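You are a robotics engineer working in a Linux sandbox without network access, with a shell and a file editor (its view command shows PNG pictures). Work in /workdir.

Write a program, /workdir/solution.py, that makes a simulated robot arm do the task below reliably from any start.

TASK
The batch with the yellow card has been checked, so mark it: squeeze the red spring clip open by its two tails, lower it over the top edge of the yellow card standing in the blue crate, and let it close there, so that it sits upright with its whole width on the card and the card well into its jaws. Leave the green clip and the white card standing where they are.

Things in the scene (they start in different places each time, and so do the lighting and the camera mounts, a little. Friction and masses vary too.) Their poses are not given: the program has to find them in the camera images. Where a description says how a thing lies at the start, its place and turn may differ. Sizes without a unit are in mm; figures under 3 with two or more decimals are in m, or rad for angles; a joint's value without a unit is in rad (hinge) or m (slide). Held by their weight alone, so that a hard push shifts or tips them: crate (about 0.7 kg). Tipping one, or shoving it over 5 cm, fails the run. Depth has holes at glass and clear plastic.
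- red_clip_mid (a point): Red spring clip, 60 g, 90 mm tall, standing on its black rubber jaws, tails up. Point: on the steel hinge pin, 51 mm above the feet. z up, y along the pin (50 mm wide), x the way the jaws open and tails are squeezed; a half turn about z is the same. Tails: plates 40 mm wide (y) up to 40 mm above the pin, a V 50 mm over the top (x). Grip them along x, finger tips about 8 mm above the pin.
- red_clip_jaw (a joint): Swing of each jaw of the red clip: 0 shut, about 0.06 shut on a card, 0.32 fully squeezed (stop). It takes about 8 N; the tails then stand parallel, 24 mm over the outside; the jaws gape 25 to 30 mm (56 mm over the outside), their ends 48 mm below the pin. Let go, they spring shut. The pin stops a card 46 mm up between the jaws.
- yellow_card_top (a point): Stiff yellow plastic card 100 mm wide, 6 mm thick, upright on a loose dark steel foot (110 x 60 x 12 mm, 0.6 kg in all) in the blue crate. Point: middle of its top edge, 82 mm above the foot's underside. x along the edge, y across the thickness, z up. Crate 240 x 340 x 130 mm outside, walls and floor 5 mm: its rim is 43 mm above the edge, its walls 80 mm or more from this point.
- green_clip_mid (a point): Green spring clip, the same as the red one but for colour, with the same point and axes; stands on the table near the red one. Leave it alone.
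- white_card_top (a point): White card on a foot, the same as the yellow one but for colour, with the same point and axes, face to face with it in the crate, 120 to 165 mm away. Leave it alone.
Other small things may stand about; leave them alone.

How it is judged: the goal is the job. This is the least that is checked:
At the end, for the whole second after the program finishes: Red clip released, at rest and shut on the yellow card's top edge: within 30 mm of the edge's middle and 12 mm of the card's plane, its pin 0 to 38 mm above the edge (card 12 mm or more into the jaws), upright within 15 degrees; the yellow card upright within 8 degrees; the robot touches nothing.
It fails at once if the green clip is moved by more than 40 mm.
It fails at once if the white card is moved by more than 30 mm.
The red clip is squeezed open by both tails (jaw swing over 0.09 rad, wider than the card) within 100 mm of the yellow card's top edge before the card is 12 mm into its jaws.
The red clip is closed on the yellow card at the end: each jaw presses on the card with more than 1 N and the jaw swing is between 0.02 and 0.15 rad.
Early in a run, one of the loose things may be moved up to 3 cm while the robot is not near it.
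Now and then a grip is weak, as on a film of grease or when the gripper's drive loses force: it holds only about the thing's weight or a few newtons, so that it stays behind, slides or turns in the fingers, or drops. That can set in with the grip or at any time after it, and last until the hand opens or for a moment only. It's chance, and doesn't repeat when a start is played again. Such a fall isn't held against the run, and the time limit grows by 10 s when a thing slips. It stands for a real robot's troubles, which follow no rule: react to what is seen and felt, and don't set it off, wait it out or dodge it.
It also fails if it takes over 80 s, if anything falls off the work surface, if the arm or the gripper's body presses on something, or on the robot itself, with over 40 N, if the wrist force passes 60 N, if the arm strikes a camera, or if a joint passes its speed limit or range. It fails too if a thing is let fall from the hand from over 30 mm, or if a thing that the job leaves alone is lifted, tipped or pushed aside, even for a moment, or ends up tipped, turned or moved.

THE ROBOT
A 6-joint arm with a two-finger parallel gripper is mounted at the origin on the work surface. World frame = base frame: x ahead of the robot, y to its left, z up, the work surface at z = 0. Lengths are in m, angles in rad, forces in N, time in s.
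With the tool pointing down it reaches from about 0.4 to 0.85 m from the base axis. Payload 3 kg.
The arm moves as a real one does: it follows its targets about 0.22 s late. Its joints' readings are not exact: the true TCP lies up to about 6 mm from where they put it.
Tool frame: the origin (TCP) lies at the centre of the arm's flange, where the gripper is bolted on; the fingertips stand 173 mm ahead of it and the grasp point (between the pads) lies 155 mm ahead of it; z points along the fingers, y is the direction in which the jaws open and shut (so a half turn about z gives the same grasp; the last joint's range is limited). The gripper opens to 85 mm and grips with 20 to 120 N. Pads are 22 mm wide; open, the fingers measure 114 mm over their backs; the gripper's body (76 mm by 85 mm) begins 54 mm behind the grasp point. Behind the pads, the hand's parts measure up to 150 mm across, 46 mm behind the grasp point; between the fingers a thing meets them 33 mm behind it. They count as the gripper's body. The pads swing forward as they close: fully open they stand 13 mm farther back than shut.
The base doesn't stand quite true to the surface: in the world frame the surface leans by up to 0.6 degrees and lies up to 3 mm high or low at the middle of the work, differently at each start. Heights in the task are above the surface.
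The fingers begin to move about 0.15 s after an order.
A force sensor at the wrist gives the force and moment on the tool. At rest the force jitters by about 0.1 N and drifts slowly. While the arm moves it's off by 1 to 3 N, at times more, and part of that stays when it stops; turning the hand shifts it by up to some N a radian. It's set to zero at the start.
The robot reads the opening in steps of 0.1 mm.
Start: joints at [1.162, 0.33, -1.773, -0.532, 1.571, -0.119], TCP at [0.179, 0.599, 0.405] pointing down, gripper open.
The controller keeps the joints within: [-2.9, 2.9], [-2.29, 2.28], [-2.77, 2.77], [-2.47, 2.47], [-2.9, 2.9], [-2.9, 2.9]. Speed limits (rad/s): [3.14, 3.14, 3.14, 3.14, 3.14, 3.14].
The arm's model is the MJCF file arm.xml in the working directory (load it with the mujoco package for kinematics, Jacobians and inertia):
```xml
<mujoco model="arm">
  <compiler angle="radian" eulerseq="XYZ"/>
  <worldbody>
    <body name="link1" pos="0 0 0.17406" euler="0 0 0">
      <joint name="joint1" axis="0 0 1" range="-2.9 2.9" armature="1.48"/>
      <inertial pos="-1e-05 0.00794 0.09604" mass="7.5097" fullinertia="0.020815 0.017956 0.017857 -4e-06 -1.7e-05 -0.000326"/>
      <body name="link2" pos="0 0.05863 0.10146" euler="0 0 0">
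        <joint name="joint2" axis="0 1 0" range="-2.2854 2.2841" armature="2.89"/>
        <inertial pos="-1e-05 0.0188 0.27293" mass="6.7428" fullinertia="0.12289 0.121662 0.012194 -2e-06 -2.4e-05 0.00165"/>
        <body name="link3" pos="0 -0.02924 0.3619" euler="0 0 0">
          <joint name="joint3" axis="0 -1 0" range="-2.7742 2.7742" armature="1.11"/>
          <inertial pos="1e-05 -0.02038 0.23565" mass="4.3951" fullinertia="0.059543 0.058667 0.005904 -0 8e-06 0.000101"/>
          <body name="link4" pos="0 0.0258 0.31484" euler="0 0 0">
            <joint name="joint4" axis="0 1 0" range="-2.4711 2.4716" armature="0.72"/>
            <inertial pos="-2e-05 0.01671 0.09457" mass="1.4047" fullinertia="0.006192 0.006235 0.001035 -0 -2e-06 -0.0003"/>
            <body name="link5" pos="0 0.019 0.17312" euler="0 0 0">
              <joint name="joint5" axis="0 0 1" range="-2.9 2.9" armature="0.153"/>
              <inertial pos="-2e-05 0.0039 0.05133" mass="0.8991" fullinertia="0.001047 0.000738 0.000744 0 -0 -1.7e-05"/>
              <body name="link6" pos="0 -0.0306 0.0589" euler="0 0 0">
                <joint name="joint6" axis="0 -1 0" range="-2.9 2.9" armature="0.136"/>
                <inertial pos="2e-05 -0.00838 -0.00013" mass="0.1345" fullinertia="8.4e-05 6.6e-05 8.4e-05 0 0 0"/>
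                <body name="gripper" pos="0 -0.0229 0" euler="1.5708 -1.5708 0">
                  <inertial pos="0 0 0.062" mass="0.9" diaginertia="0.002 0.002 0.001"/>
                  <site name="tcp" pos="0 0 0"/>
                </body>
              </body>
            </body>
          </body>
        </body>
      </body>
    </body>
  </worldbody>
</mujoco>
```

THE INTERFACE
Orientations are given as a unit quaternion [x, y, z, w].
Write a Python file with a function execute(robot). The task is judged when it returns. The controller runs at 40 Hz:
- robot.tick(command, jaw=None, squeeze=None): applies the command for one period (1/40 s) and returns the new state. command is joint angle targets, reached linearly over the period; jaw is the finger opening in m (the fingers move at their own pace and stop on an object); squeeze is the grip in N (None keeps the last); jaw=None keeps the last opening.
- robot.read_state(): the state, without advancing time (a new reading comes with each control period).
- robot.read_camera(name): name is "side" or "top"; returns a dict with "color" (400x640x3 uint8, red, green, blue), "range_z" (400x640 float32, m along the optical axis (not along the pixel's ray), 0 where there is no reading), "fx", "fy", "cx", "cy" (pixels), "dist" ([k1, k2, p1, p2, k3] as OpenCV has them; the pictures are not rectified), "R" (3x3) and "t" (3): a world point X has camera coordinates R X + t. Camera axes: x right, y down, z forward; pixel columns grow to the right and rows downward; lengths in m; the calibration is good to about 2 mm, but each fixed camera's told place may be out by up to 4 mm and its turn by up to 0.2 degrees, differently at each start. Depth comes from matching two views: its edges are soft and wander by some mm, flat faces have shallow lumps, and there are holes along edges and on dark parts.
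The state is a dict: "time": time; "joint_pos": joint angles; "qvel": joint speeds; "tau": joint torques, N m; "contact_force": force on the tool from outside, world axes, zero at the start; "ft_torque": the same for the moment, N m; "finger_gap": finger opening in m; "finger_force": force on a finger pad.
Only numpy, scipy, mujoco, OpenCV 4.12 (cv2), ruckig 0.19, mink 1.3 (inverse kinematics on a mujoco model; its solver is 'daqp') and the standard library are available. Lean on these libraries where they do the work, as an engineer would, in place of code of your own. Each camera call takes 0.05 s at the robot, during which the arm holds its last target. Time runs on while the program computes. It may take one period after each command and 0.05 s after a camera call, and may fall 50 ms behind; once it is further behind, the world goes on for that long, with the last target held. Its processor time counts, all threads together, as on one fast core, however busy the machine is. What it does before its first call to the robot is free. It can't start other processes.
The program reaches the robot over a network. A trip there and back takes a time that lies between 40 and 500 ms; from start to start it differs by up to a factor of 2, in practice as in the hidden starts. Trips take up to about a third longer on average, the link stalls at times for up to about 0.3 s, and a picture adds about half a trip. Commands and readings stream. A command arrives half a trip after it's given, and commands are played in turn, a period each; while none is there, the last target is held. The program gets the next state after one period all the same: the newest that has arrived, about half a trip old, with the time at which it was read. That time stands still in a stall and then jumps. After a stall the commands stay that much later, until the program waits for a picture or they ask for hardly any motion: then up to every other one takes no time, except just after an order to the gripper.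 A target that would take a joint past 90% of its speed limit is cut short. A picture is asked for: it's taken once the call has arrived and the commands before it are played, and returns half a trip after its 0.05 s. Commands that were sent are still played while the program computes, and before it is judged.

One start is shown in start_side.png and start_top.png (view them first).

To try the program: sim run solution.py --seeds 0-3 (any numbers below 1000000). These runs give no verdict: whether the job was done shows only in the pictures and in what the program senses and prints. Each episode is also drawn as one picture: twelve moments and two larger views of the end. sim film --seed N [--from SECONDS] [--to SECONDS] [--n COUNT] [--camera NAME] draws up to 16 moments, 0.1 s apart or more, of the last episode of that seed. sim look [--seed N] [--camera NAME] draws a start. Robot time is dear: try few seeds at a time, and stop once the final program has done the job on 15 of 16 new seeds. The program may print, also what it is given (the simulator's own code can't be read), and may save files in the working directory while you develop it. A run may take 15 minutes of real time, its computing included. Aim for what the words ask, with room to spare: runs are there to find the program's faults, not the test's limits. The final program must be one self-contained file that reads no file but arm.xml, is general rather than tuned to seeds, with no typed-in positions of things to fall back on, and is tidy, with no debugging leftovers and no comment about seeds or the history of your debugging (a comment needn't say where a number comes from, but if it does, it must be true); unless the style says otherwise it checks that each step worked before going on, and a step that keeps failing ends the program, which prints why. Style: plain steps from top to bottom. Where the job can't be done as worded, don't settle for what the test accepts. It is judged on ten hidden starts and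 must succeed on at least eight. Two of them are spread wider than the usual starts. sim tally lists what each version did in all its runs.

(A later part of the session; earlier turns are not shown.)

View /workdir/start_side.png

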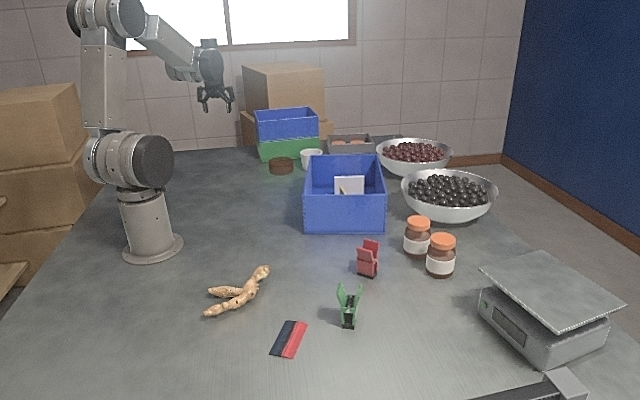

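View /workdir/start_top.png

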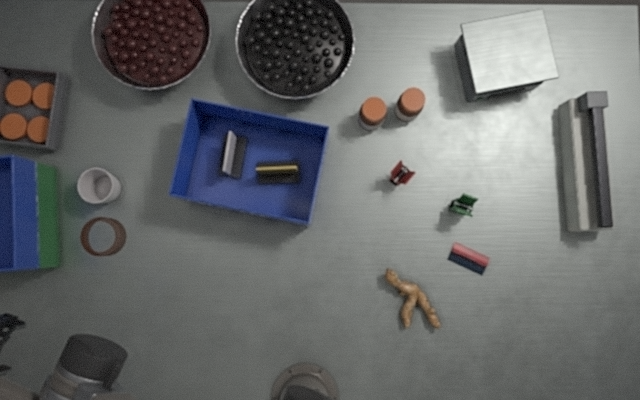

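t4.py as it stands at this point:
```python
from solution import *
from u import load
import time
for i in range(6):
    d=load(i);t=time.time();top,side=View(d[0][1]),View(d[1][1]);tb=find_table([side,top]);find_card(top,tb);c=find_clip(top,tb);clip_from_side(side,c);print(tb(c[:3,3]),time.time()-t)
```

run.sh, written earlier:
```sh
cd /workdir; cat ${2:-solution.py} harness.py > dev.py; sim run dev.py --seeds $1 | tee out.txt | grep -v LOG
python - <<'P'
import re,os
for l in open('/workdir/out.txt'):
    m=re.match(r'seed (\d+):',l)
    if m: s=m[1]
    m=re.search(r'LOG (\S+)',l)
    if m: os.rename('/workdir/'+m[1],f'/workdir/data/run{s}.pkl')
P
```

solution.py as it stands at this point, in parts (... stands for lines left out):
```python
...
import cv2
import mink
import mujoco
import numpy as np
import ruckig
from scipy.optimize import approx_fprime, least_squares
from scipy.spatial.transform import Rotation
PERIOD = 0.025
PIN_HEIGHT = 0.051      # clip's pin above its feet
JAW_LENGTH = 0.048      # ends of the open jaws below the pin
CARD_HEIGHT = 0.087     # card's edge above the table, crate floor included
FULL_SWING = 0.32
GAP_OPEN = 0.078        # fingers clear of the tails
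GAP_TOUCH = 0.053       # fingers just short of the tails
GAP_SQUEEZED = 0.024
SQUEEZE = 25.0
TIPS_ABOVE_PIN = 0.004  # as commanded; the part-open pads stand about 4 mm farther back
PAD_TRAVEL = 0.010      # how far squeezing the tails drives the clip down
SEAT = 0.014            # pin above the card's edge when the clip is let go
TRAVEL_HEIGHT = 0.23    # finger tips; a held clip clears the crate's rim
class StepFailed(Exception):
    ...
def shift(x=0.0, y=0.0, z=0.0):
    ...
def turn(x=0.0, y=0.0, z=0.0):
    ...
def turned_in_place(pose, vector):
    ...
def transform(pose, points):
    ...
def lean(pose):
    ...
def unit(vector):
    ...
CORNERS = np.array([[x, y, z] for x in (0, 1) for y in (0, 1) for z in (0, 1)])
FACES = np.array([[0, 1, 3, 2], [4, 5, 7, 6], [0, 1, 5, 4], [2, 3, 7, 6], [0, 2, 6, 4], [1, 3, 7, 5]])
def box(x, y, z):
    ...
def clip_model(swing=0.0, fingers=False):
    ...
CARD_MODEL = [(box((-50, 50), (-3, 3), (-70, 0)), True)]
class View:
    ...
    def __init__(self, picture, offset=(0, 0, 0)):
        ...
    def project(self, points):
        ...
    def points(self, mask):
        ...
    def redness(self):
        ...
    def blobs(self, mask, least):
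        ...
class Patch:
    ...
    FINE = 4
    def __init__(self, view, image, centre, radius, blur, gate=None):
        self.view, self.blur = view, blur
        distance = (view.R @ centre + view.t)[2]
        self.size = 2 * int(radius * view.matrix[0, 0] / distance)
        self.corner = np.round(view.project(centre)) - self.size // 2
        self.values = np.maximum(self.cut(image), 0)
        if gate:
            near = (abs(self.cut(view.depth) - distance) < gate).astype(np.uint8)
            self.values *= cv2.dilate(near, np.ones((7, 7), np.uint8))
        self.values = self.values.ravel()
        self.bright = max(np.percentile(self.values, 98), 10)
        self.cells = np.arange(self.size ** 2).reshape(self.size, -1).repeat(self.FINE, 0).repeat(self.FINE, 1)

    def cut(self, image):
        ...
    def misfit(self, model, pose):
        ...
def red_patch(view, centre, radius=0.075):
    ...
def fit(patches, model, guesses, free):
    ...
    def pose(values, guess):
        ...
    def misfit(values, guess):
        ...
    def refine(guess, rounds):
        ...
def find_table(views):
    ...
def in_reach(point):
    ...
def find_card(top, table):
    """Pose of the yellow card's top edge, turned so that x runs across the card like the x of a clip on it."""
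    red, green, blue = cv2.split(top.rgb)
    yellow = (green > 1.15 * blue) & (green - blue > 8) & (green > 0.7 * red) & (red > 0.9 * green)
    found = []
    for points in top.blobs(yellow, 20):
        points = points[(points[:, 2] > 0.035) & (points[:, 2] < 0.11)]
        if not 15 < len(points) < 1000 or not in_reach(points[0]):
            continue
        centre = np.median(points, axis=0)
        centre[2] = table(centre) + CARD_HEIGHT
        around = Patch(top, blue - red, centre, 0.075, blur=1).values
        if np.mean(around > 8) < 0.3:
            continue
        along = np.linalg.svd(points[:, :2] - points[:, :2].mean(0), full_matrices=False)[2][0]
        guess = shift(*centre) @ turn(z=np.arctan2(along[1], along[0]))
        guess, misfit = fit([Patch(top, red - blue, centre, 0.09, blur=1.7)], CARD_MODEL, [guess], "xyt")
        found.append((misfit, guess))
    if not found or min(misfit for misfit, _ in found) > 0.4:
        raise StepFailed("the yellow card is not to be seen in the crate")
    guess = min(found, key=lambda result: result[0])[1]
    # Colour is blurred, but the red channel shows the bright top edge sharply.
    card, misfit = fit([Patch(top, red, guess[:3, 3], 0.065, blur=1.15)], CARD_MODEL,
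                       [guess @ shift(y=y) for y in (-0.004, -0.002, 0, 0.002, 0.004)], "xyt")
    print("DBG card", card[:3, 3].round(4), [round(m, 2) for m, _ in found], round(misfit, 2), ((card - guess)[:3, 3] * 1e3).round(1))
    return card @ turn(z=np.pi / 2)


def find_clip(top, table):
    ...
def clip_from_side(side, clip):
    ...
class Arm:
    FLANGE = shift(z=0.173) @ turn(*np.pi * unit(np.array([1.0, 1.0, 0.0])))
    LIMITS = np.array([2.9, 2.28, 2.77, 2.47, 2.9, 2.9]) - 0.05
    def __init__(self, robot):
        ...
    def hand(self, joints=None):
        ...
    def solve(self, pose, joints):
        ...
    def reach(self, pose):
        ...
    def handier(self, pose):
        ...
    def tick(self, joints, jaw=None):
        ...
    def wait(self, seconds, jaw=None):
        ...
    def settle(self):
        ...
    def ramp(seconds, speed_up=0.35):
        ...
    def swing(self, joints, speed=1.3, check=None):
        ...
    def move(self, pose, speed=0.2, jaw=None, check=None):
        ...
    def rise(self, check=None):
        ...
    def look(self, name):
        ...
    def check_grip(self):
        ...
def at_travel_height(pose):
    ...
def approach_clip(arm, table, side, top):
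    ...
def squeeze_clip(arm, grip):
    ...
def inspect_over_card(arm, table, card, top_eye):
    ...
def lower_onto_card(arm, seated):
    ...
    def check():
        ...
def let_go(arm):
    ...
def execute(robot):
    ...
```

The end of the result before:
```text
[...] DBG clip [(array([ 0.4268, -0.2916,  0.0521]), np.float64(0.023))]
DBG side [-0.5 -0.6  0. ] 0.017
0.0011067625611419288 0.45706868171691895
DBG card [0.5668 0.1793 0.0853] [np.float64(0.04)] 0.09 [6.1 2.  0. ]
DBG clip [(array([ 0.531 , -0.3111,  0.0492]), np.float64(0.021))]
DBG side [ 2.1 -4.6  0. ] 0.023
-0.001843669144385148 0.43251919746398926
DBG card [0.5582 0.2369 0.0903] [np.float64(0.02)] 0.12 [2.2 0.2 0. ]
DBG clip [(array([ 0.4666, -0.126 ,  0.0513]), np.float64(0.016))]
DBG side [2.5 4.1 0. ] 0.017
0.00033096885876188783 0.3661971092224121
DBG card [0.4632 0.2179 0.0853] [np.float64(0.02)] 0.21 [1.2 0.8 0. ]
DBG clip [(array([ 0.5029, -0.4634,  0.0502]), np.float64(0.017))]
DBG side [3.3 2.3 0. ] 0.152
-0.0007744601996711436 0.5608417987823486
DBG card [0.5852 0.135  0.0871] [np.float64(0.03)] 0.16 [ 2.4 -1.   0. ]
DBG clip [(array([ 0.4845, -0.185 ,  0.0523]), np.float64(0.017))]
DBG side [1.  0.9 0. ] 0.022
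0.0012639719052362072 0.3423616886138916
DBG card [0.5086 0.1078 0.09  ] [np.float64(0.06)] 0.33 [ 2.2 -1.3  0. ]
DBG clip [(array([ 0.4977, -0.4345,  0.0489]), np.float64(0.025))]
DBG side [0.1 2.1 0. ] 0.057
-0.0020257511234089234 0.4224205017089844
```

```bash
cd /workdir; python - <<'E'
s=open('solution.py').read()
s=s.replace("""        self.values = np.maximum(self.cut(image), 0)
""","""        values = self.cut(image)
        self.values = np.maximum(values - max(np.median(values), 0), 0)
""")
s=s.replace("""        around = Patch(top, blue - red, centre, 0.075, blur=1).values
        if np.mean(around > 8) < 0.3:
""","""        patch = Patch(top, red - blue, centre, 0.09, blur=1.7)
        if np.mean(patch.cut(blue - red) > 8) < 0.3:
""").replace("fit([Patch(top, red - blue, centre, 0.09, blur=1.7)]","fit([patch]")
open('solution.py','w').write(s)
E
OMP_NUM_THREADS=1 python t4.py | grep -v clip; bash run.sh 0-5
```

```text
DBG card [0.603  0.1447 0.0903] [np.float64(0.02)] 0.04 [-0.1  2.6  0. ]
DBG side [-0.6 -0.6  0. ] 0.015
0.0011067625611419288 0.40855836868286133
DBG card [0.567  0.1797 0.0853] [np.float64(0.04)] 0.03 [6.2 2.5 0. ]
DBG side [ 2.1 -4.6  0. ] 0.023
-0.001843669144385148 0.4657151699066162
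DBG card [0.5582 0.237  0.0903] [np.float64(0.02)] 0.07 [2.2 0.2 0. ]
DBG side [2.6 4.3 0. ] 0.015
0.000329552893864432 0.4070925712585449
DBG card [0.463  0.2183 0.0853] [np.float64(0.02)] 0.09 [1.  1.3 0. ]
DBG side [3.3 2.4 0. ] 0.031
-0.0007732427774219284 0.5496780872344971
DBG card [0.585  0.1351 0.0871] [np.float64(0.03)] 0.07 [ 2.2 -0.9  0. ]
DBG side [0.7 1.  0. ] 0.018
0.0012627730533586955 0.4161214828491211
DBG card [0.511  0.1156 0.09  ] [np.float64(0.06)] 0.09 [4.5 6.5 0. ]
DBG side [-0.1  2.3  0. ] 0.023
-0.0020269483594459463 0.4954509735107422
seed 0: ran (16.32 s, 0.74 s of it while the program computed)
  peaks (forces smoothed over 0.04 s; joint_speed as a share of its limit): {'wrist_N': 2.83, 'joint_speed': 0.41}
  printed:
    DBG card [0.6031 0.1445 0.0901] [np.float64(0.02)] 0.04 [-0.1  2.4  0. ]
    DBG clip [(array([ 0.4268, -0.2913,  0.052 ]), np.float64(0.033))]
    DBG side [-0.3 -0.6  0. ] 0.016
    DBG side [  2.4 -18.    0. ] 0.016
    The clip has been moved; looking again.
    DBG clip [(array([ 0.4295, -0.3078,  0.0519]), np.float64(0.275))]
    the red clip is not to be seen 9.275
    DBG end [ 4.3  4.1 18. ] 0.079
seed 1: ran (28.17 s, 1.27 s of it while the program computed)
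  peaks (forces smoothed over 0.04 s; joint_speed as a share of its limit): {'wrist_N': 15.67, 'joint_speed': 0.41}
  printed:
    DBG card [0.5663 0.1794 0.0855] [np.float64(0.04)] 0.03 [5.7 2.3 0. ]
    DBG clip [(array([ 0.5307, -0.3111,  0.0492]), np.float64(0.022))]
    DBG side [ 2.4 -3.9  0. ] 0.026
    DBG side [ 25.8 -14.8   0. ] 0.022
    The clip has been moved; looking again.
    DBG clip [(array([ 0.5544, -0.3203,  0.049 ]), np.float64(0.025))]
    DBG side [ 2.3 -5.5  0. ] 0.025
    DBG side [ 2.  -6.2  0. ] 0.027
    DBG grip 16.975 0.023164999999999998 28.086555898189545 [-0.6  0.5 -0.7]
    DBG held [1.2 8.7 2.9] 1.7 0.077
    the yellow card is not to be seen in the crate 21.5833
    DBG end [-0.7  0.8 18. ] 0.088
seed 2: ran (27.17 s, 1.15 s of it while the program computed)
  peaks (forces smoothed over 0.04 s; joint_speed as a share of its limit): {'wrist_N': 1.71, 'joint_speed': 0.41}
  printed:
    DBG card [0.5582 0.2368 0.0905] [np.float64(0.02)] 0.07 [2.2 0.  0. ]
    DBG clip [(array([ 0.4667, -0.1258,  0.0514]), np.float64(0.013))]
    DBG side [2.6 4.4 0. ] 0.015
    DBG side [17.3 14.5  0. ] 0.019
    The clip has been moved; looking again.
    DBG clip [(array([ 0.4812, -0.1156,  0.0515]), np.float64(0.014))]
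    DBG side [2.6 4.4 0. ] 0.024
    DBG side [2.5 3.7 0. ] 0.025
    DBG grip 15.7667 0.023164999999999998 28.013835847377777 [-0.1  0.1 -0.4]
    DBG held [ 0.2  1.8 -1.4] 4.4 0.034
    the yellow card is not to be seen in the crate 20.7917
    DBG end [-0.3 -0.7 18. ] 0.146
seed 3: ran (29.67 s, 1.43 s of it while the program computed)
  peaks (forces smoothed over 0.04 s; joint_speed as a share of its limit): {'wrist_N': 18.59, 'joint_speed': 0.41}
  printed:
    DBG card [0.4631 0.2184 0.0852] [np.float64(0.02)] 0.09 [1.2 1.3 0. ]
    DBG clip [(array([ 0.5031, -0.4634,  0.0502]), np.float64(0.016))]
    DBG side [3.3 2.5 0. ] 0.038
    DBG side [24.1 -5.3  0. ] 0.044
    The clip has been moved; looking again.
    DBG clip [(array([ 0.524 , -0.4719,  0.0504]), np.float64(0.025))]
    DBG side [3.  2.9 0. ] 0.04
    DBG side [3. 3. 0.] 0.041
    DBG grip 17.7917 0.024182 10.529320389032364 [ 0.  -0.  -0.9]
    DBG held [-0.1  3.1 -6.2] -2.0 0.049
    the yellow card is not to be seen in the crate 23.175
    DBG end [-0.9  0.7 18. ] 0.095
seed 4: ran (29.72 s, 1.02 s of it while the program computed)
  peaks (forces smoothed over 0.04 s; joint_speed as a share of its limit): {'wrist_N': 6.82, 'joint_speed': 0.41}
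  printed:
    DBG card [0.585  0.1351 0.0872] [np.float64(0.03)] 0.07 [ 1.5 -0.5  0. ]
    DBG clip [(array([ 0.4846, -0.1851,  0.0523]), np.float64(0.017))]
    DBG side [0.8 1.  0. ] 0.018
    DBG side [19.  -8.7  0. ] 0.017
    The clip has been moved; looking again.
    DBG clip [(array([ 0.5025, -0.194 ,  0.0522]), np.float64(0.017))]
    DBG side [0.7 0.  0. ] 0.015
    DBG side [ 1.2 -0.2  0. ] 0.021
    DBG grip 17.6333 0.023164999999999998 28.23554277420044 [ 0.1  0.4 -0.6]
    DBG held [-1.8  0.7  0.6] 6.0 0.043
    the yellow card is not to be seen in the crate 22.675
    DBG end [ 0.1 -0.7 18. ] 0.106
seed 5: ran (22.59 s, 0.74 s of it while the program computed)
  peaks (forces smoothed over 0.04 s; joint_speed as a share of its limit): {'wrist_N': 8.01, 'joint_speed': 0.41}
  printed:
    DBG card [0.5086 0.1136 0.0898] [np.float64(0.05)] 0.09 [3.2 6.6 0. ]
    DBG clip [(array([ 0.4977, -0.4344,  0.0489]), np.float64(0.024))]
    DBG side [-0.1  2.4  0. ] 0.023
    DBG side [-0.3  2.2  0. ] 0.023
    DBG grip 10.7583 0.023164999999999998 26.930375865194947 [ 0.5 -0.1 -0.6]
    DBG held [-14.1  -2.   -1.1] -15.0 0.121
    the yellow card is not to be seen in the crate 15.8167
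    DBG end [-0.1  1.  18. ] 0.085
seed 0 drawn, picture: /workdir/pics/film_16_0.png
seed 1 drawn, picture: /workdir/pics/film_16_1.png
seed 2 drawn, picture: /workdir/pics/film_16_2.png
seed 3 drawn, picture: /workdir/pics/film_16_3.png
seed 4 drawn, picture: /workdir/pics/film_16_4.png
seed 5 drawn, picture: /workdir/pics/film_16_5.png
6 run
```

```bash
cd /workdir; cat > v.py <<'E'
from solution import *
import pickle
np.set_printoptions(suppress=True,linewidth=200)
class R:
    def read_state(s): return dict(joint_pos=[1.162, 0.33, -1.773, -0.532, 1.571, -0.119])
arm=Arm(R())
def L(n): return pickle.load(open(f'data/run{n}.pkl','rb'))
def crop(c,p,r=45,f=3.5,g=1.3):
    I=cv2.getRectSubPix(c['color'],(2*r,2*r),tuple(View(c).project(np.array(p)).round()))[...,::-1]
    return (cv2.resize(I,None,fx=f,fy=f,interpolation=cv2.INTER_CUBIC)*g).clip(0,255).astype(np.uint8)
def trace(n,t0,t1,k=2):
    for q,kw,s in L(n)['st'][::k]:
        if t0<s['time']<t1: print(round(s['time'],2),(arm.hand(q)[:3,3]*1e3).round(1),(arm.hand(s['joint_pos'])[:3,3]*1e3).round(1),s['contact_force'].round(1),s['ft_torque'].round(2),round(s['finger_gap'],4),round(s['finger_force'],1))
E
python - <<'E'
from v import *
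rows=[[],[],[]]
for n in range(1,6):
    P=L(n)['pics']
    for j in (0,1): 
        _,c,s,q=P[-5+j]; rows[j].append(crop(c,arm.hand(q)[:3,3]))
    print([(p[0],round(p[2]['time'],1),round(p[2]['finger_gap'],4),round(p[2]['finger_force'],1)) for p in P])
P=L(0)['pics']; rows[2]=[crop(P[k][1],[.43,-.3,.05]) for k in(1,2,3,4,5)]
cv2.imwrite('z.png',np.vstack([np.hstack(r) for r in rows]))
trace(3,15.8,19.5,3);print();trace(5,9,13,3)
E
```

View /workdir/z.png

```text
[('side', 0.5, 0.0854, 0.0), ('top', 1.3, 0.0854, 0.0), ('side', 5.6, 0.078, 0.0), ('side', 8.4, 0.078, 0.0), ('top', 9.1, 0.078, 0.0), ('side', 12.3, 0.078, 0.0), ('top', 21.0, 0.0232, 28.0), ('side', 21.6, 0.0232, 28.0), ('side', 23.5, 0.0232, 28.0), ('side', 25.8, 0.0232, 28.0), ('top', 26.6, 0.0232, 28.0)]
[('side', 0.4, 0.0854, 0.0), ('top', 1.0, 0.0854, 0.0), ('side', 4.9, 0.078, 0.0), ('side', 7.6, 0.078, 0.0), ('top', 8.2, 0.078, 0.0), ('side', 11.2, 0.078, 0.0), ('top', 20.2, 0.0232, 28.1), ('side', 20.8, 0.0232, 28.1), ('side', 22.5, 0.0232, 28.1), ('side', 24.9, 0.0232, 28.0), ('top', 25.6, 0.0232, 28.0)]
[('side', 0.6, 0.0854, 0.0), ('top', 1.4, 0.0854, 0.0), ('side', 6.0, 0.078, 0.0), ('side', 8.9, 0.078, 0.0), ('top', 9.8, 0.078, 0.0), ('side', 13.1, 0.078, 0.0), ('top', 22.3, 0.0232, 28.1), ('side', 23.2, 0.0232, 28.1), ('side', 25.1, 0.0232, 28.1), ('side', 27.3, 0.0232, 28.1), ('top', 28.1, 0.0232, 28.1)]
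[('side', 0.6, 0.0854, 0.0), ('top', 1.5, 0.0854, 0.0), ('side', 5.8, 0.078, 0.0), ('side', 8.7, 0.078, 0.0), ('top', 9.5, 0.078, 0.0), ('side', 12.7, 0.078, 0.0), ('top', 21.9, 0.0232, 28.2), ('side', 22.7, 0.0232, 28.2), ('side', 24.7, 0.0232, 28.2), ('side', 27.3, 0.0232, 28.2), ('top', 28.1, 0.0232, 28.2)]
[('side', 0.6, 0.0854, 0.0), ('top', 1.4, 0.0854, 0.0), ('side', 5.9, 0.078, 0.0), ('top', 15.0, 0.0232, 27.0), ('side', 15.8, 0.0232, 27.0), ('side', 17.9, 0.0232, 27.0), ('side', 20.2, 0.0232, 27.0), ('top', 21.0, 0.0232, 27.0)]
15.81 [ 524.  -471.9   54.4] [ 524.  -471.9   54.5] [ 0.  -0.3 -0.2] [-0.02  0.01  0.01] 0.078 0.0
15.88 [ 524.  -471.9   54.6] [ 524.  -471.9   54.5] [ 0.  -0.3 -0.2] [-0.02 -0.    0.01] 0.078 0.0
15.97 [ 524.  -471.9   55. ] [ 524.  -471.9   54.5] [-0.1 -0.3 -0.2] [0.   0.01 0.01] 0.078 0.0
16.04 [ 524.  -471.9   55.7] [ 524.  -471.8   54.4] [-0.  -0.4 -0.1] [-0.02 -0.   -0.  ] 0.078 0.0
16.08 [ 524.  -471.9   56.7] [ 524.  -471.9   54.4] [ 0.1 -0.3 -0.4] [-0.02  0.01  0.01] 0.0766 0.0
16.16 [ 524.  -471.9   57.8] [ 524.  -471.9   54.4] [ 0.  -0.2 -0.3] [-0.01  0.   -0.01] 0.0666 0.0
16.22 [ 524.  -471.9   59. ] [ 524.  -471.9   54.4] [-0.  -0.3 -0.1] [-0.01 -0.01  0.01] 0.0581 0.0
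16.28 [ 524.  -471.9   60.2] [ 524.  -471.9   54.4] [ 0.1 -0.3 -0.1] [-0.    0.02  0.  ] 0.0531 0.0
16.36 [ 524.  -471.9   61.4] [ 524.  -471.9   54.4] [ 0.  -0.4 -0.1] [-0.01 -0.01  0.02] 0.053 0.0
16.47 [ 524.  -471.9   62.6] [ 524.  -471.9   54.4] [ 0.  -0.2 -0.1] [-0.01 -0.   -0.01] 0.0529 0.0
16.55 [ 524.  -471.9   63.8] [ 524.  -471.9   54.4] [ 0.1 -0.3 -0.1] [-0.02  0.02 -0.01] 0.0525 0.0
16.62 [ 524.  -471.9   65. ] [ 524.  -471.8   54.4] [ 0.1 -0.4 -0.2] [-0.02 -0.    0.02] 0.0515 0.0
16.68 [ 524.  -471.9   66.2] [ 524.  -471.9   54.4] [ 0.2 -0.4 -0.2] [ 0.   -0.01  0.01] 0.0505 0.0
16.76 [ 524.  -471.9   67.1] [ 524.1 -471.9   54.5] [1.1 0.2 7.7] [ 0.14 -0.18  0.01] 0.0487 8.6
16.81 [ 524.  -471.9   67.8] [ 524.4 -471.7   54.7] [ 2.4  1.7 20.8] [ 0.37 -0.45  0.  ] 0.0473 14.7
16.88 [ 524.  -471.9   68.2] [ 524.5 -471.9   55.5] [ 2.5  2.9 13.3] [ 0.59 -0.59  0.02] 0.0449 9.6
16.96 [ 524.  -471.9   68.4] [ 524.7 -472.    56.3] [3.4 3.4 8.9] [ 0.73 -0.75  0.01] 0.0424 9.0
17.03 [ 524.  -471.9   68.4] [ 524.4 -471.8   56.8] [2.2 1.7 5.5] [ 0.46 -0.61  0.02] 0.0398 8.0
17.14 [ 524.  -471.9   68.4] [ 524.1 -471.5   57.9] [1.1 0.4 0.1] [ 0.05 -0.19  0.01] 0.0364 6.4
17.22 [ 524.  -471.9   68.4] [ 523.8 -471.2   59. ] [ 0.1 -0.1 -1. ] [0.01 0.02 0.  ] 0.0338 6.1
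17.31 [ 524.  -471.9   68.4] [ 523.8 -471.2   61.2] [ 0.2 -0.3 -1.2] [-0.01 -0.   -0.01] 0.0323 6.4
17.38 [ 524.  -471.9   68.4] [ 523.8 -471.3   62.9] [-0.1 -0.6 -1. ] [-0.06 -0.01  0.02] 0.0299 8.5
17.44 [ 524.  -471.9   68.4] [ 523.8 -471.2   64.1] [-0.4 -0.2 -1. ] [-0.03  0.01 -0.  ] 0.0284 11.2
17.52 [ 524.  -471.9   68.4] [ 523.8 -471.2   65.3] [ 0.2 -0.  -1.3] [-0.02 -0.06  0.01] 0.0268 9.4
17.6 [ 524.  -471.9   68.4] [ 523.8 -471.2   66.3] [ 0.2  0.2 -0.9] [ 0.02 -0.04  0.  ] 0.0253 10.2
17.68 [ 524.  -471.9   68.4] [ 523.8 -471.2   66.9] [ 0.  -0.5 -0.8] [-0.02 -0.01 -0.01] 0.0245 10.4
17.71 [ 524.  -471.9   68.4] [ 523.8 -471.2   67.1] [ 0.1 -0.2 -0.8] [-0.02  0.01 -0.01] 0.0244 10.5
17.77 [ 524.  -471.9   68.4] [ 523.8 -471.1   67.3] [ 0.1 -0.2 -0.8] [-0.01  0.    0.  ] 0.0242 10.5
17.84 [ 524.  -471.9   68.5] [ 523.7 -471.1   67.5] [-0.1 -0.1 -0.9] [-0.01  0.01 -0.01] 0.0232 28.0
17.88 [ 524.  -471.9   69.9] [ 523.7 -471.1   67.6] [-0.  -0.2 -0.9] [-0.02  0.01 -0.  ] 0.0232 28.0
17.95 [ 524.  -471.9   74.2] [ 523.4 -471.5   67.6] [-0.2 -0.2 -0.9] [-0.02  0.02  0.  ] 0.0232 28.0
18.12 [ 524.  -471.9   81.7] [ 523.2 -471.7   67.7] [-0.1 -0.2 -0.9] [-0.01 -0.   -0.01] 0.0232 28.0
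18.22 [ 524.  -471.9   92.4] [ 523.2 -471.7   67.7] [ 0.1 -0.3 -0.8] [-0.02  0.01 -0.  ] 0.0232 28.0
18.29 [ 524.  -471.9  106. ] [ 523.2 -471.7   67.7] [ 0.1 -0.1 -0.9] [-0.02  0.02  0.  ] 0.0232 28.0
18.34 [ 524.  -471.9  120.9] [ 523.2 -471.7   67.7] [ 0.  -0.2 -0.9] [-0.01  0.01 -0.02] 0.0232 28.0
18.42 [ 524.  -471.9  135.9] [ 523.2 -471.7   67.7] [-0.1 -0.2 -0.8] [-0.01  0.01 -0.01] 0.0232 28.0
18.51 [ 524.  -471.9  150.9] [ 523.2 -471.7   67.8] [ 0.1 -0.2 -0.9] [-0.01  0.   -0.01] 0.0232 28.0
18.58 [ 524.  -471.9  165.9] [ 523.1 -471.7   68.1] [ 0.1 -0.3 -1.2] [-0.01  0.01 -0.  ] 0.0232 28.0
18.67 [ 524.  -471.9  180.9] [ 523.  -471.5   69.8] [-0.3  0.1 -1.2] [0.   0.01 0.  ] 0.0232 28.0
18.74 [ 524.  -471.9  195.7] [ 523.2 -471.7   73.9] [-0.2  0.1 -1.9] [-0.02  0.   -0.  ] 0.0232 28.0
18.81 [ 524.  -471.9  208.7] [ 523.4 -472.    79.8] [-0.4 -0.2 -1.6] [-0.01  0.02  0.  ] 0.0232 28.0
18.88 [ 524.  -471.9  218.7] [ 523.7 -472.3   87. ] [-0.   0.1 -0.9] [-0.03 -0.   -0.  ] 0.0232 28.0
18.97 [ 524.  -471.9  225.5] [ 523.6 -472.2   94.1] [-0.   0.3 -1.1] [-0.01  0.01  0.01] 0.0232 28.0
19.04 [ 524.  -471.9  229. ] [ 523.6 -472.2  103.2] [-0.   0.2 -1.6] [-0.01  0.01  0.01] 0.0232 28.0
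19.12 [ 524.  -471.9  230. ] [ 523.7 -472.4  115. ] [-0.3 -0.4 -1.1] [ 0.01  0.01 -0.02] 0.0232 28.0
19.19 [ 524.  -471.8  230. ] [ 523.9 -472.5  128.3] [-0.2 -0.7 -1.1] [-0.01 -0.    0.  ] 0.0232 28.0
19.21 [ 525.  -470.3  230. ] [ 523.9 -472.5  131.4] [ 0.8 -0.3 -1.2] [ 0.   -0.01  0.01] 0.0232 28.0
19.28 [ 529.3 -463.5  229.8] [ 524.  -472.6  145.6] [-0.4 -0.8 -0.7] [-0. -0.  0.] 0.0232 28.0
19.38 [ 537.6 -449.9  229.4] [ 524.  -472.7  165.1] [ 0.3 -1.4 -1. ] [-0.01 -0.01 -0.  ] 0.0232 28.0
19.46 [ 549.3 -429.3  228.9] [ 524.1 -472.7  179.7] [-0.2 -0.3 -0.9] [-0.01  0.01  0.  ] 0.0232 28.0

9.01 [ 497.7 -434.4   57.1] [ 497.7 -434.4   52.9] [0.4 0.1 0.1] [ 0.01 -0.01  0.  ] 0.0642 0.1
9.08 [ 497.7 -434.4   58.3] [ 497.7 -434.4   53. ] [ 0.2 -0.   0. ] [ 0.   -0.02 -0.01] 0.0538 0.0
9.15 [ 497.7 -434.4   59.5] [ 497.7 -434.4   53. ] [ 0.3 -0.   0.2] [-0.01 -0.01 -0.02] 0.053 0.0
9.21 [ 497.7 -434.4   60.7] [ 497.7 -434.4   52.9] [0.4 0.1 0.2] [ 0.01 -0.03 -0.01] 0.053 0.0
9.28 [ 497.7 -434.4   61.9] [ 497.7 -434.4   52.9] [0.4 0.  0.1] [ 0.01 -0.02 -0.  ] 0.0529 0.0
9.28 [ 497.7 -434.4   63.1] [ 497.7 -434.4   52.9] [0.4 0.  0.1] [ 0.01 -0.02 -0.  ] 0.0529 0.0
9.44 [ 497.7 -434.4   64.3] [ 497.7 -434.4   52.9] [0.4 0.  0.2] [ 0.   -0.02 -0.01] 0.0514 0.0
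9.53 [ 497.7 -434.4   65.3] [ 497.7 -434.4   52.9] [ 0.3 -0.   0.2] [ 0.01 -0.01 -0.01] 0.0498 0.0
9.6 [ 497.7 -434.4   66.1] [ 497.7 -434.4   53. ] [ 1.3 -0.1  5. ] [-0.   -0.1  -0.02] 0.0478 6.1
9.65 [ 497.7 -434.4   66.6] [ 497.9 -434.4   53.4] [1.5 1.  8.8] [ 0.32 -0.07 -0.07] 0.0463 7.5
9.72 [ 497.7 -434.4   66.9] [ 498.2 -434.4   54.3] [1.1 2.9 7.7] [ 0.67  0.05 -0.09] 0.0438 7.6
9.78 [ 497.7 -434.4   66.9] [ 498.1 -434.3   54.6] [0.9 1.7 5.5] [ 0.43 -0.02 -0.05] 0.0428 6.7
9.84 [ 497.7 -434.4   66.9] [ 497.9 -434.2   55. ] [0.3 1.1 3.7] [ 0.33  0.02 -0.06] 0.0423 6.6
9.92 [ 497.7 -434.4   66.9] [ 497.7 -434.    56. ] [ 0.3  0.1 -0.5] [-0.   -0.04 -0.  ] 0.0398 6.0
9.93 [ 497.7 -434.4   66.9] [ 497.6 -433.9   56.2] [ 1.   0.6 -1. ] [ 0.04 -0.12  0.  ] 0.0392 7.3
10.01 [ 497.7 -434.4   66.9] [ 497.6 -433.9   57.9] [ 0.4 -0.2 -0.7] [-0.04 -0.07  0.  ] 0.0368 14.0
10.19 [ 497.7 -434.4   66.9] [ 497.6 -433.9   61.8] [ 0.7 -0.  -0.9] [-0.02 -0.07 -0.01] 0.0308 13.3
10.27 [ 497.7 -434.4   66.9] [ 497.6 -433.9   63.1] [ 0.4 -0.2 -1.1] [-0.01 -0.05 -0.  ] 0.0285 12.6
10.34 [ 497.7 -434.4   66.9] [ 497.6 -433.8   64.2] [ 0.5  0.  -0.5] [-0.01 -0.07 -0.  ] 0.0267 11.6
10.39 [ 497.7 -434.4   66.9] [ 497.5 -433.8   64.8] [ 0.3 -0.  -0.5] [ 0.03 -0.02 -0.01] 0.0258 10.5
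10.43 [ 497.7 -434.4   66.9] [ 497.5 -433.8   65.2] [ 0.4  0.2 -0.9] [-0.03 -0.05 -0.  ] 0.0251 10.8
10.51 [ 497.7 -434.4   66.9] [ 497.5 -433.8   65.7] [ 0.3 -0.1 -0.7] [-0.01 -0.05 -0.02] 0.0244 11.5
10.62 [ 497.7 -434.4   66.9] [ 497.4 -433.7   66.1] [ 0.5  0.1 -0.9] [-0.03 -0.04 -0.02] 0.0243 13.3
10.69 [ 497.7 -434.4   66.9] [ 497.1 -434.1   66.2] [ 0.2 -0.  -0.8] [-0.01 -0.05 -0.02] 0.0232 26.9
10.81 [ 497.7 -434.4   67. ] [ 496.9 -434.3   66.3] [ 0.5 -0.  -0.7] [-0.02 -0.05  0.  ] 0.0232 26.9
10.86 [ 497.7 -434.4   68.4] [ 496.9 -434.3   66.3] [ 0.5  0.  -0.8] [-0.   -0.06 -0.02] 0.0232 26.9
10.91 [ 497.7 -434.4   72.7] [ 496.9 -434.3   66.3] [ 0.3 -0.1 -0.8] [-0.02 -0.03 -0.02] 0.0232 26.9
10.98 [ 497.7 -434.4   80.2] [ 496.9 -434.3   66.3] [ 0.5 -0.  -0.6] [-0.02 -0.06  0.  ] 0.0232 26.9
11.1 [ 497.7 -434.4   90.9] [ 496.9 -434.3   66.3] [ 0.5 -0.1 -0.7] [-0.04 -0.04  0.  ] 0.0232 26.9
11.17 [ 497.7 -434.4  104.5] [ 496.9 -434.3   66.4] [ 0.4 -0.1 -0.6] [-0.01 -0.04 -0.01] 0.0232 26.9
11.23 [ 497.7 -434.4  119.4] [ 496.9 -434.3   66.4] [ 0.5 -0.1 -0.7] [-0.02 -0.03 -0.01] 0.0232 26.9
11.31 [ 497.7 -434.4  134.4] [ 496.9 -434.3   66.4] [ 0.4 -0.2 -0.6] [-0.02 -0.03 -0.  ] 0.0232 26.9
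11.38 [ 497.7 -434.4  149.4] [ 496.9 -434.3   66.4] [ 0.5 -0.1 -0.7] [-0.02 -0.02 -0.01] 0.0232 26.9
11.46 [ 497.7 -434.4  164.4] [ 496.9 -434.2   66.7] [ 0.3 -0.2 -0.8] [ 0.   -0.05 -0.01] 0.0232 26.9
11.56 [ 497.7 -434.4  179.4] [ 496.8 -434.1   68.2] [ 0.4 -0.1 -0.9] [-0.02 -0.06  0.01] 0.0232 26.9
11.63 [ 497.7 -434.4  194.3] [ 496.7 -434.    70.7] [ 0.7  0.3 -1.1] [-0.01 -0.03 -0.01] 0.0232 26.9
11.66 [ 497.7 -434.4  207.6] [ 496.8 -434.1   72.2] [ 0.3  0.1 -0.9] [-0.02 -0.02 -0.01] 0.0232 26.9
11.73 [ 497.7 -434.4  217.9] [ 497.1 -434.4   78.6] [ 0.1 -0.2 -1.7] [-0.03 -0.03  0.  ] 0.0232 26.9
11.83 [ 497.7 -434.4  225. ] [ 497.3 -434.7   91.2] [ 0.3 -0.6 -0.5] [-0.02 -0.04  0.  ] 0.0232 26.9
11.91 [ 497.7 -434.4  228.8] [ 497.5 -434.9  103.2] [ 0.6 -1.1 -0.9] [-0.02 -0.03 -0.01] 0.0232 26.9
11.98 [ 497.7 -434.4  230. ] [ 497.6 -435.   116.6] [ 0.7  0.  -1.4] [-0.03 -0.03  0.01] 0.0232 26.9
12.06 [ 497.7 -434.4  230. ] [ 497.7 -435.1  130.7] [ 0.7  0.9 -1. ] [-0.02 -0.05 -0.01] 0.0232 26.9
12.15 [ 498.6 -433.   229.9] [ 497.8 -435.2  148.5] [ 0.6 -0.1  0.7] [-0.02 -0.03 -0.  ] 0.0232 26.9
12.22 [ 502.5 -426.9  229.6] [ 497.9 -435.3  161.7] [ 1.1 -0.1  1.1] [-0.02 -0.04 -0.01] 0.0232 26.9
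12.3 [ 510.  -414.8  229. ] [ 497.7 -435.1  171.8] [-0.2  0.7 -0.8] [-0.02 -0.04 -0.  ] 0.0232 26.9
12.38 [ 520.7 -396.4  228.1] [ 497.5 -434.9  182.7] [ 1.1 -0.5 -0.4] [-0.02 -0.06 -0.  ] 0.0232 26.9
12.41 [ 533.9 -371.5  227.1] [ 497.5 -434.9  187.9] [ 0.8 -0.1  0.1] [-0.   -0.05 -0.03] 0.0232 26.9
12.48 [ 548.8 -339.9  225.9] [ 497.6 -435.   199.5] [ 0.8  0.1 -0.8] [-0.   -0.03 -0.  ] 0.0232 26.9
12.56 [ 563.7 -303.   224.8] [ 497.6 -435.   209.8] [ 0.  -0.1 -0.9] [-0.03 -0.03 -0.01] 0.0232 26.9
12.68 [ 576.6 -264.1  223.8] [ 497.5 -434.9  221.3] [ 0.5 -0.3 -0.4] [-0.02 -0.04 -0.02] 0.0232 26.9
12.76 [ 586.9 -224.9  223.1] [ 497.4 -434.8  225.6] [ 0.7  0.1 -0.3] [-0.01 -0.02 -0.  ] 0.0232 26.9
12.83 [ 594.6 -185.5  222.6] [ 497.3 -434.7  227.6] [ 0.5 -0.1 -0.5] [-0.02 -0.04  0.  ] 0.0232 26.9
12.89 [ 599.8 -146.2  222.4] [ 497.8 -433.6  228.4] [-0.4 -1.4 -0.8] [-0.1   0.01 -0.01] 0.0232 26.9
12.97 [ 602.5 -107.1  222.4] [ 501.6 -428.3  229.3] [-1.1 -2.  -1.2] [-0.1   0.02 -0.02] 0.0232 26.9
```

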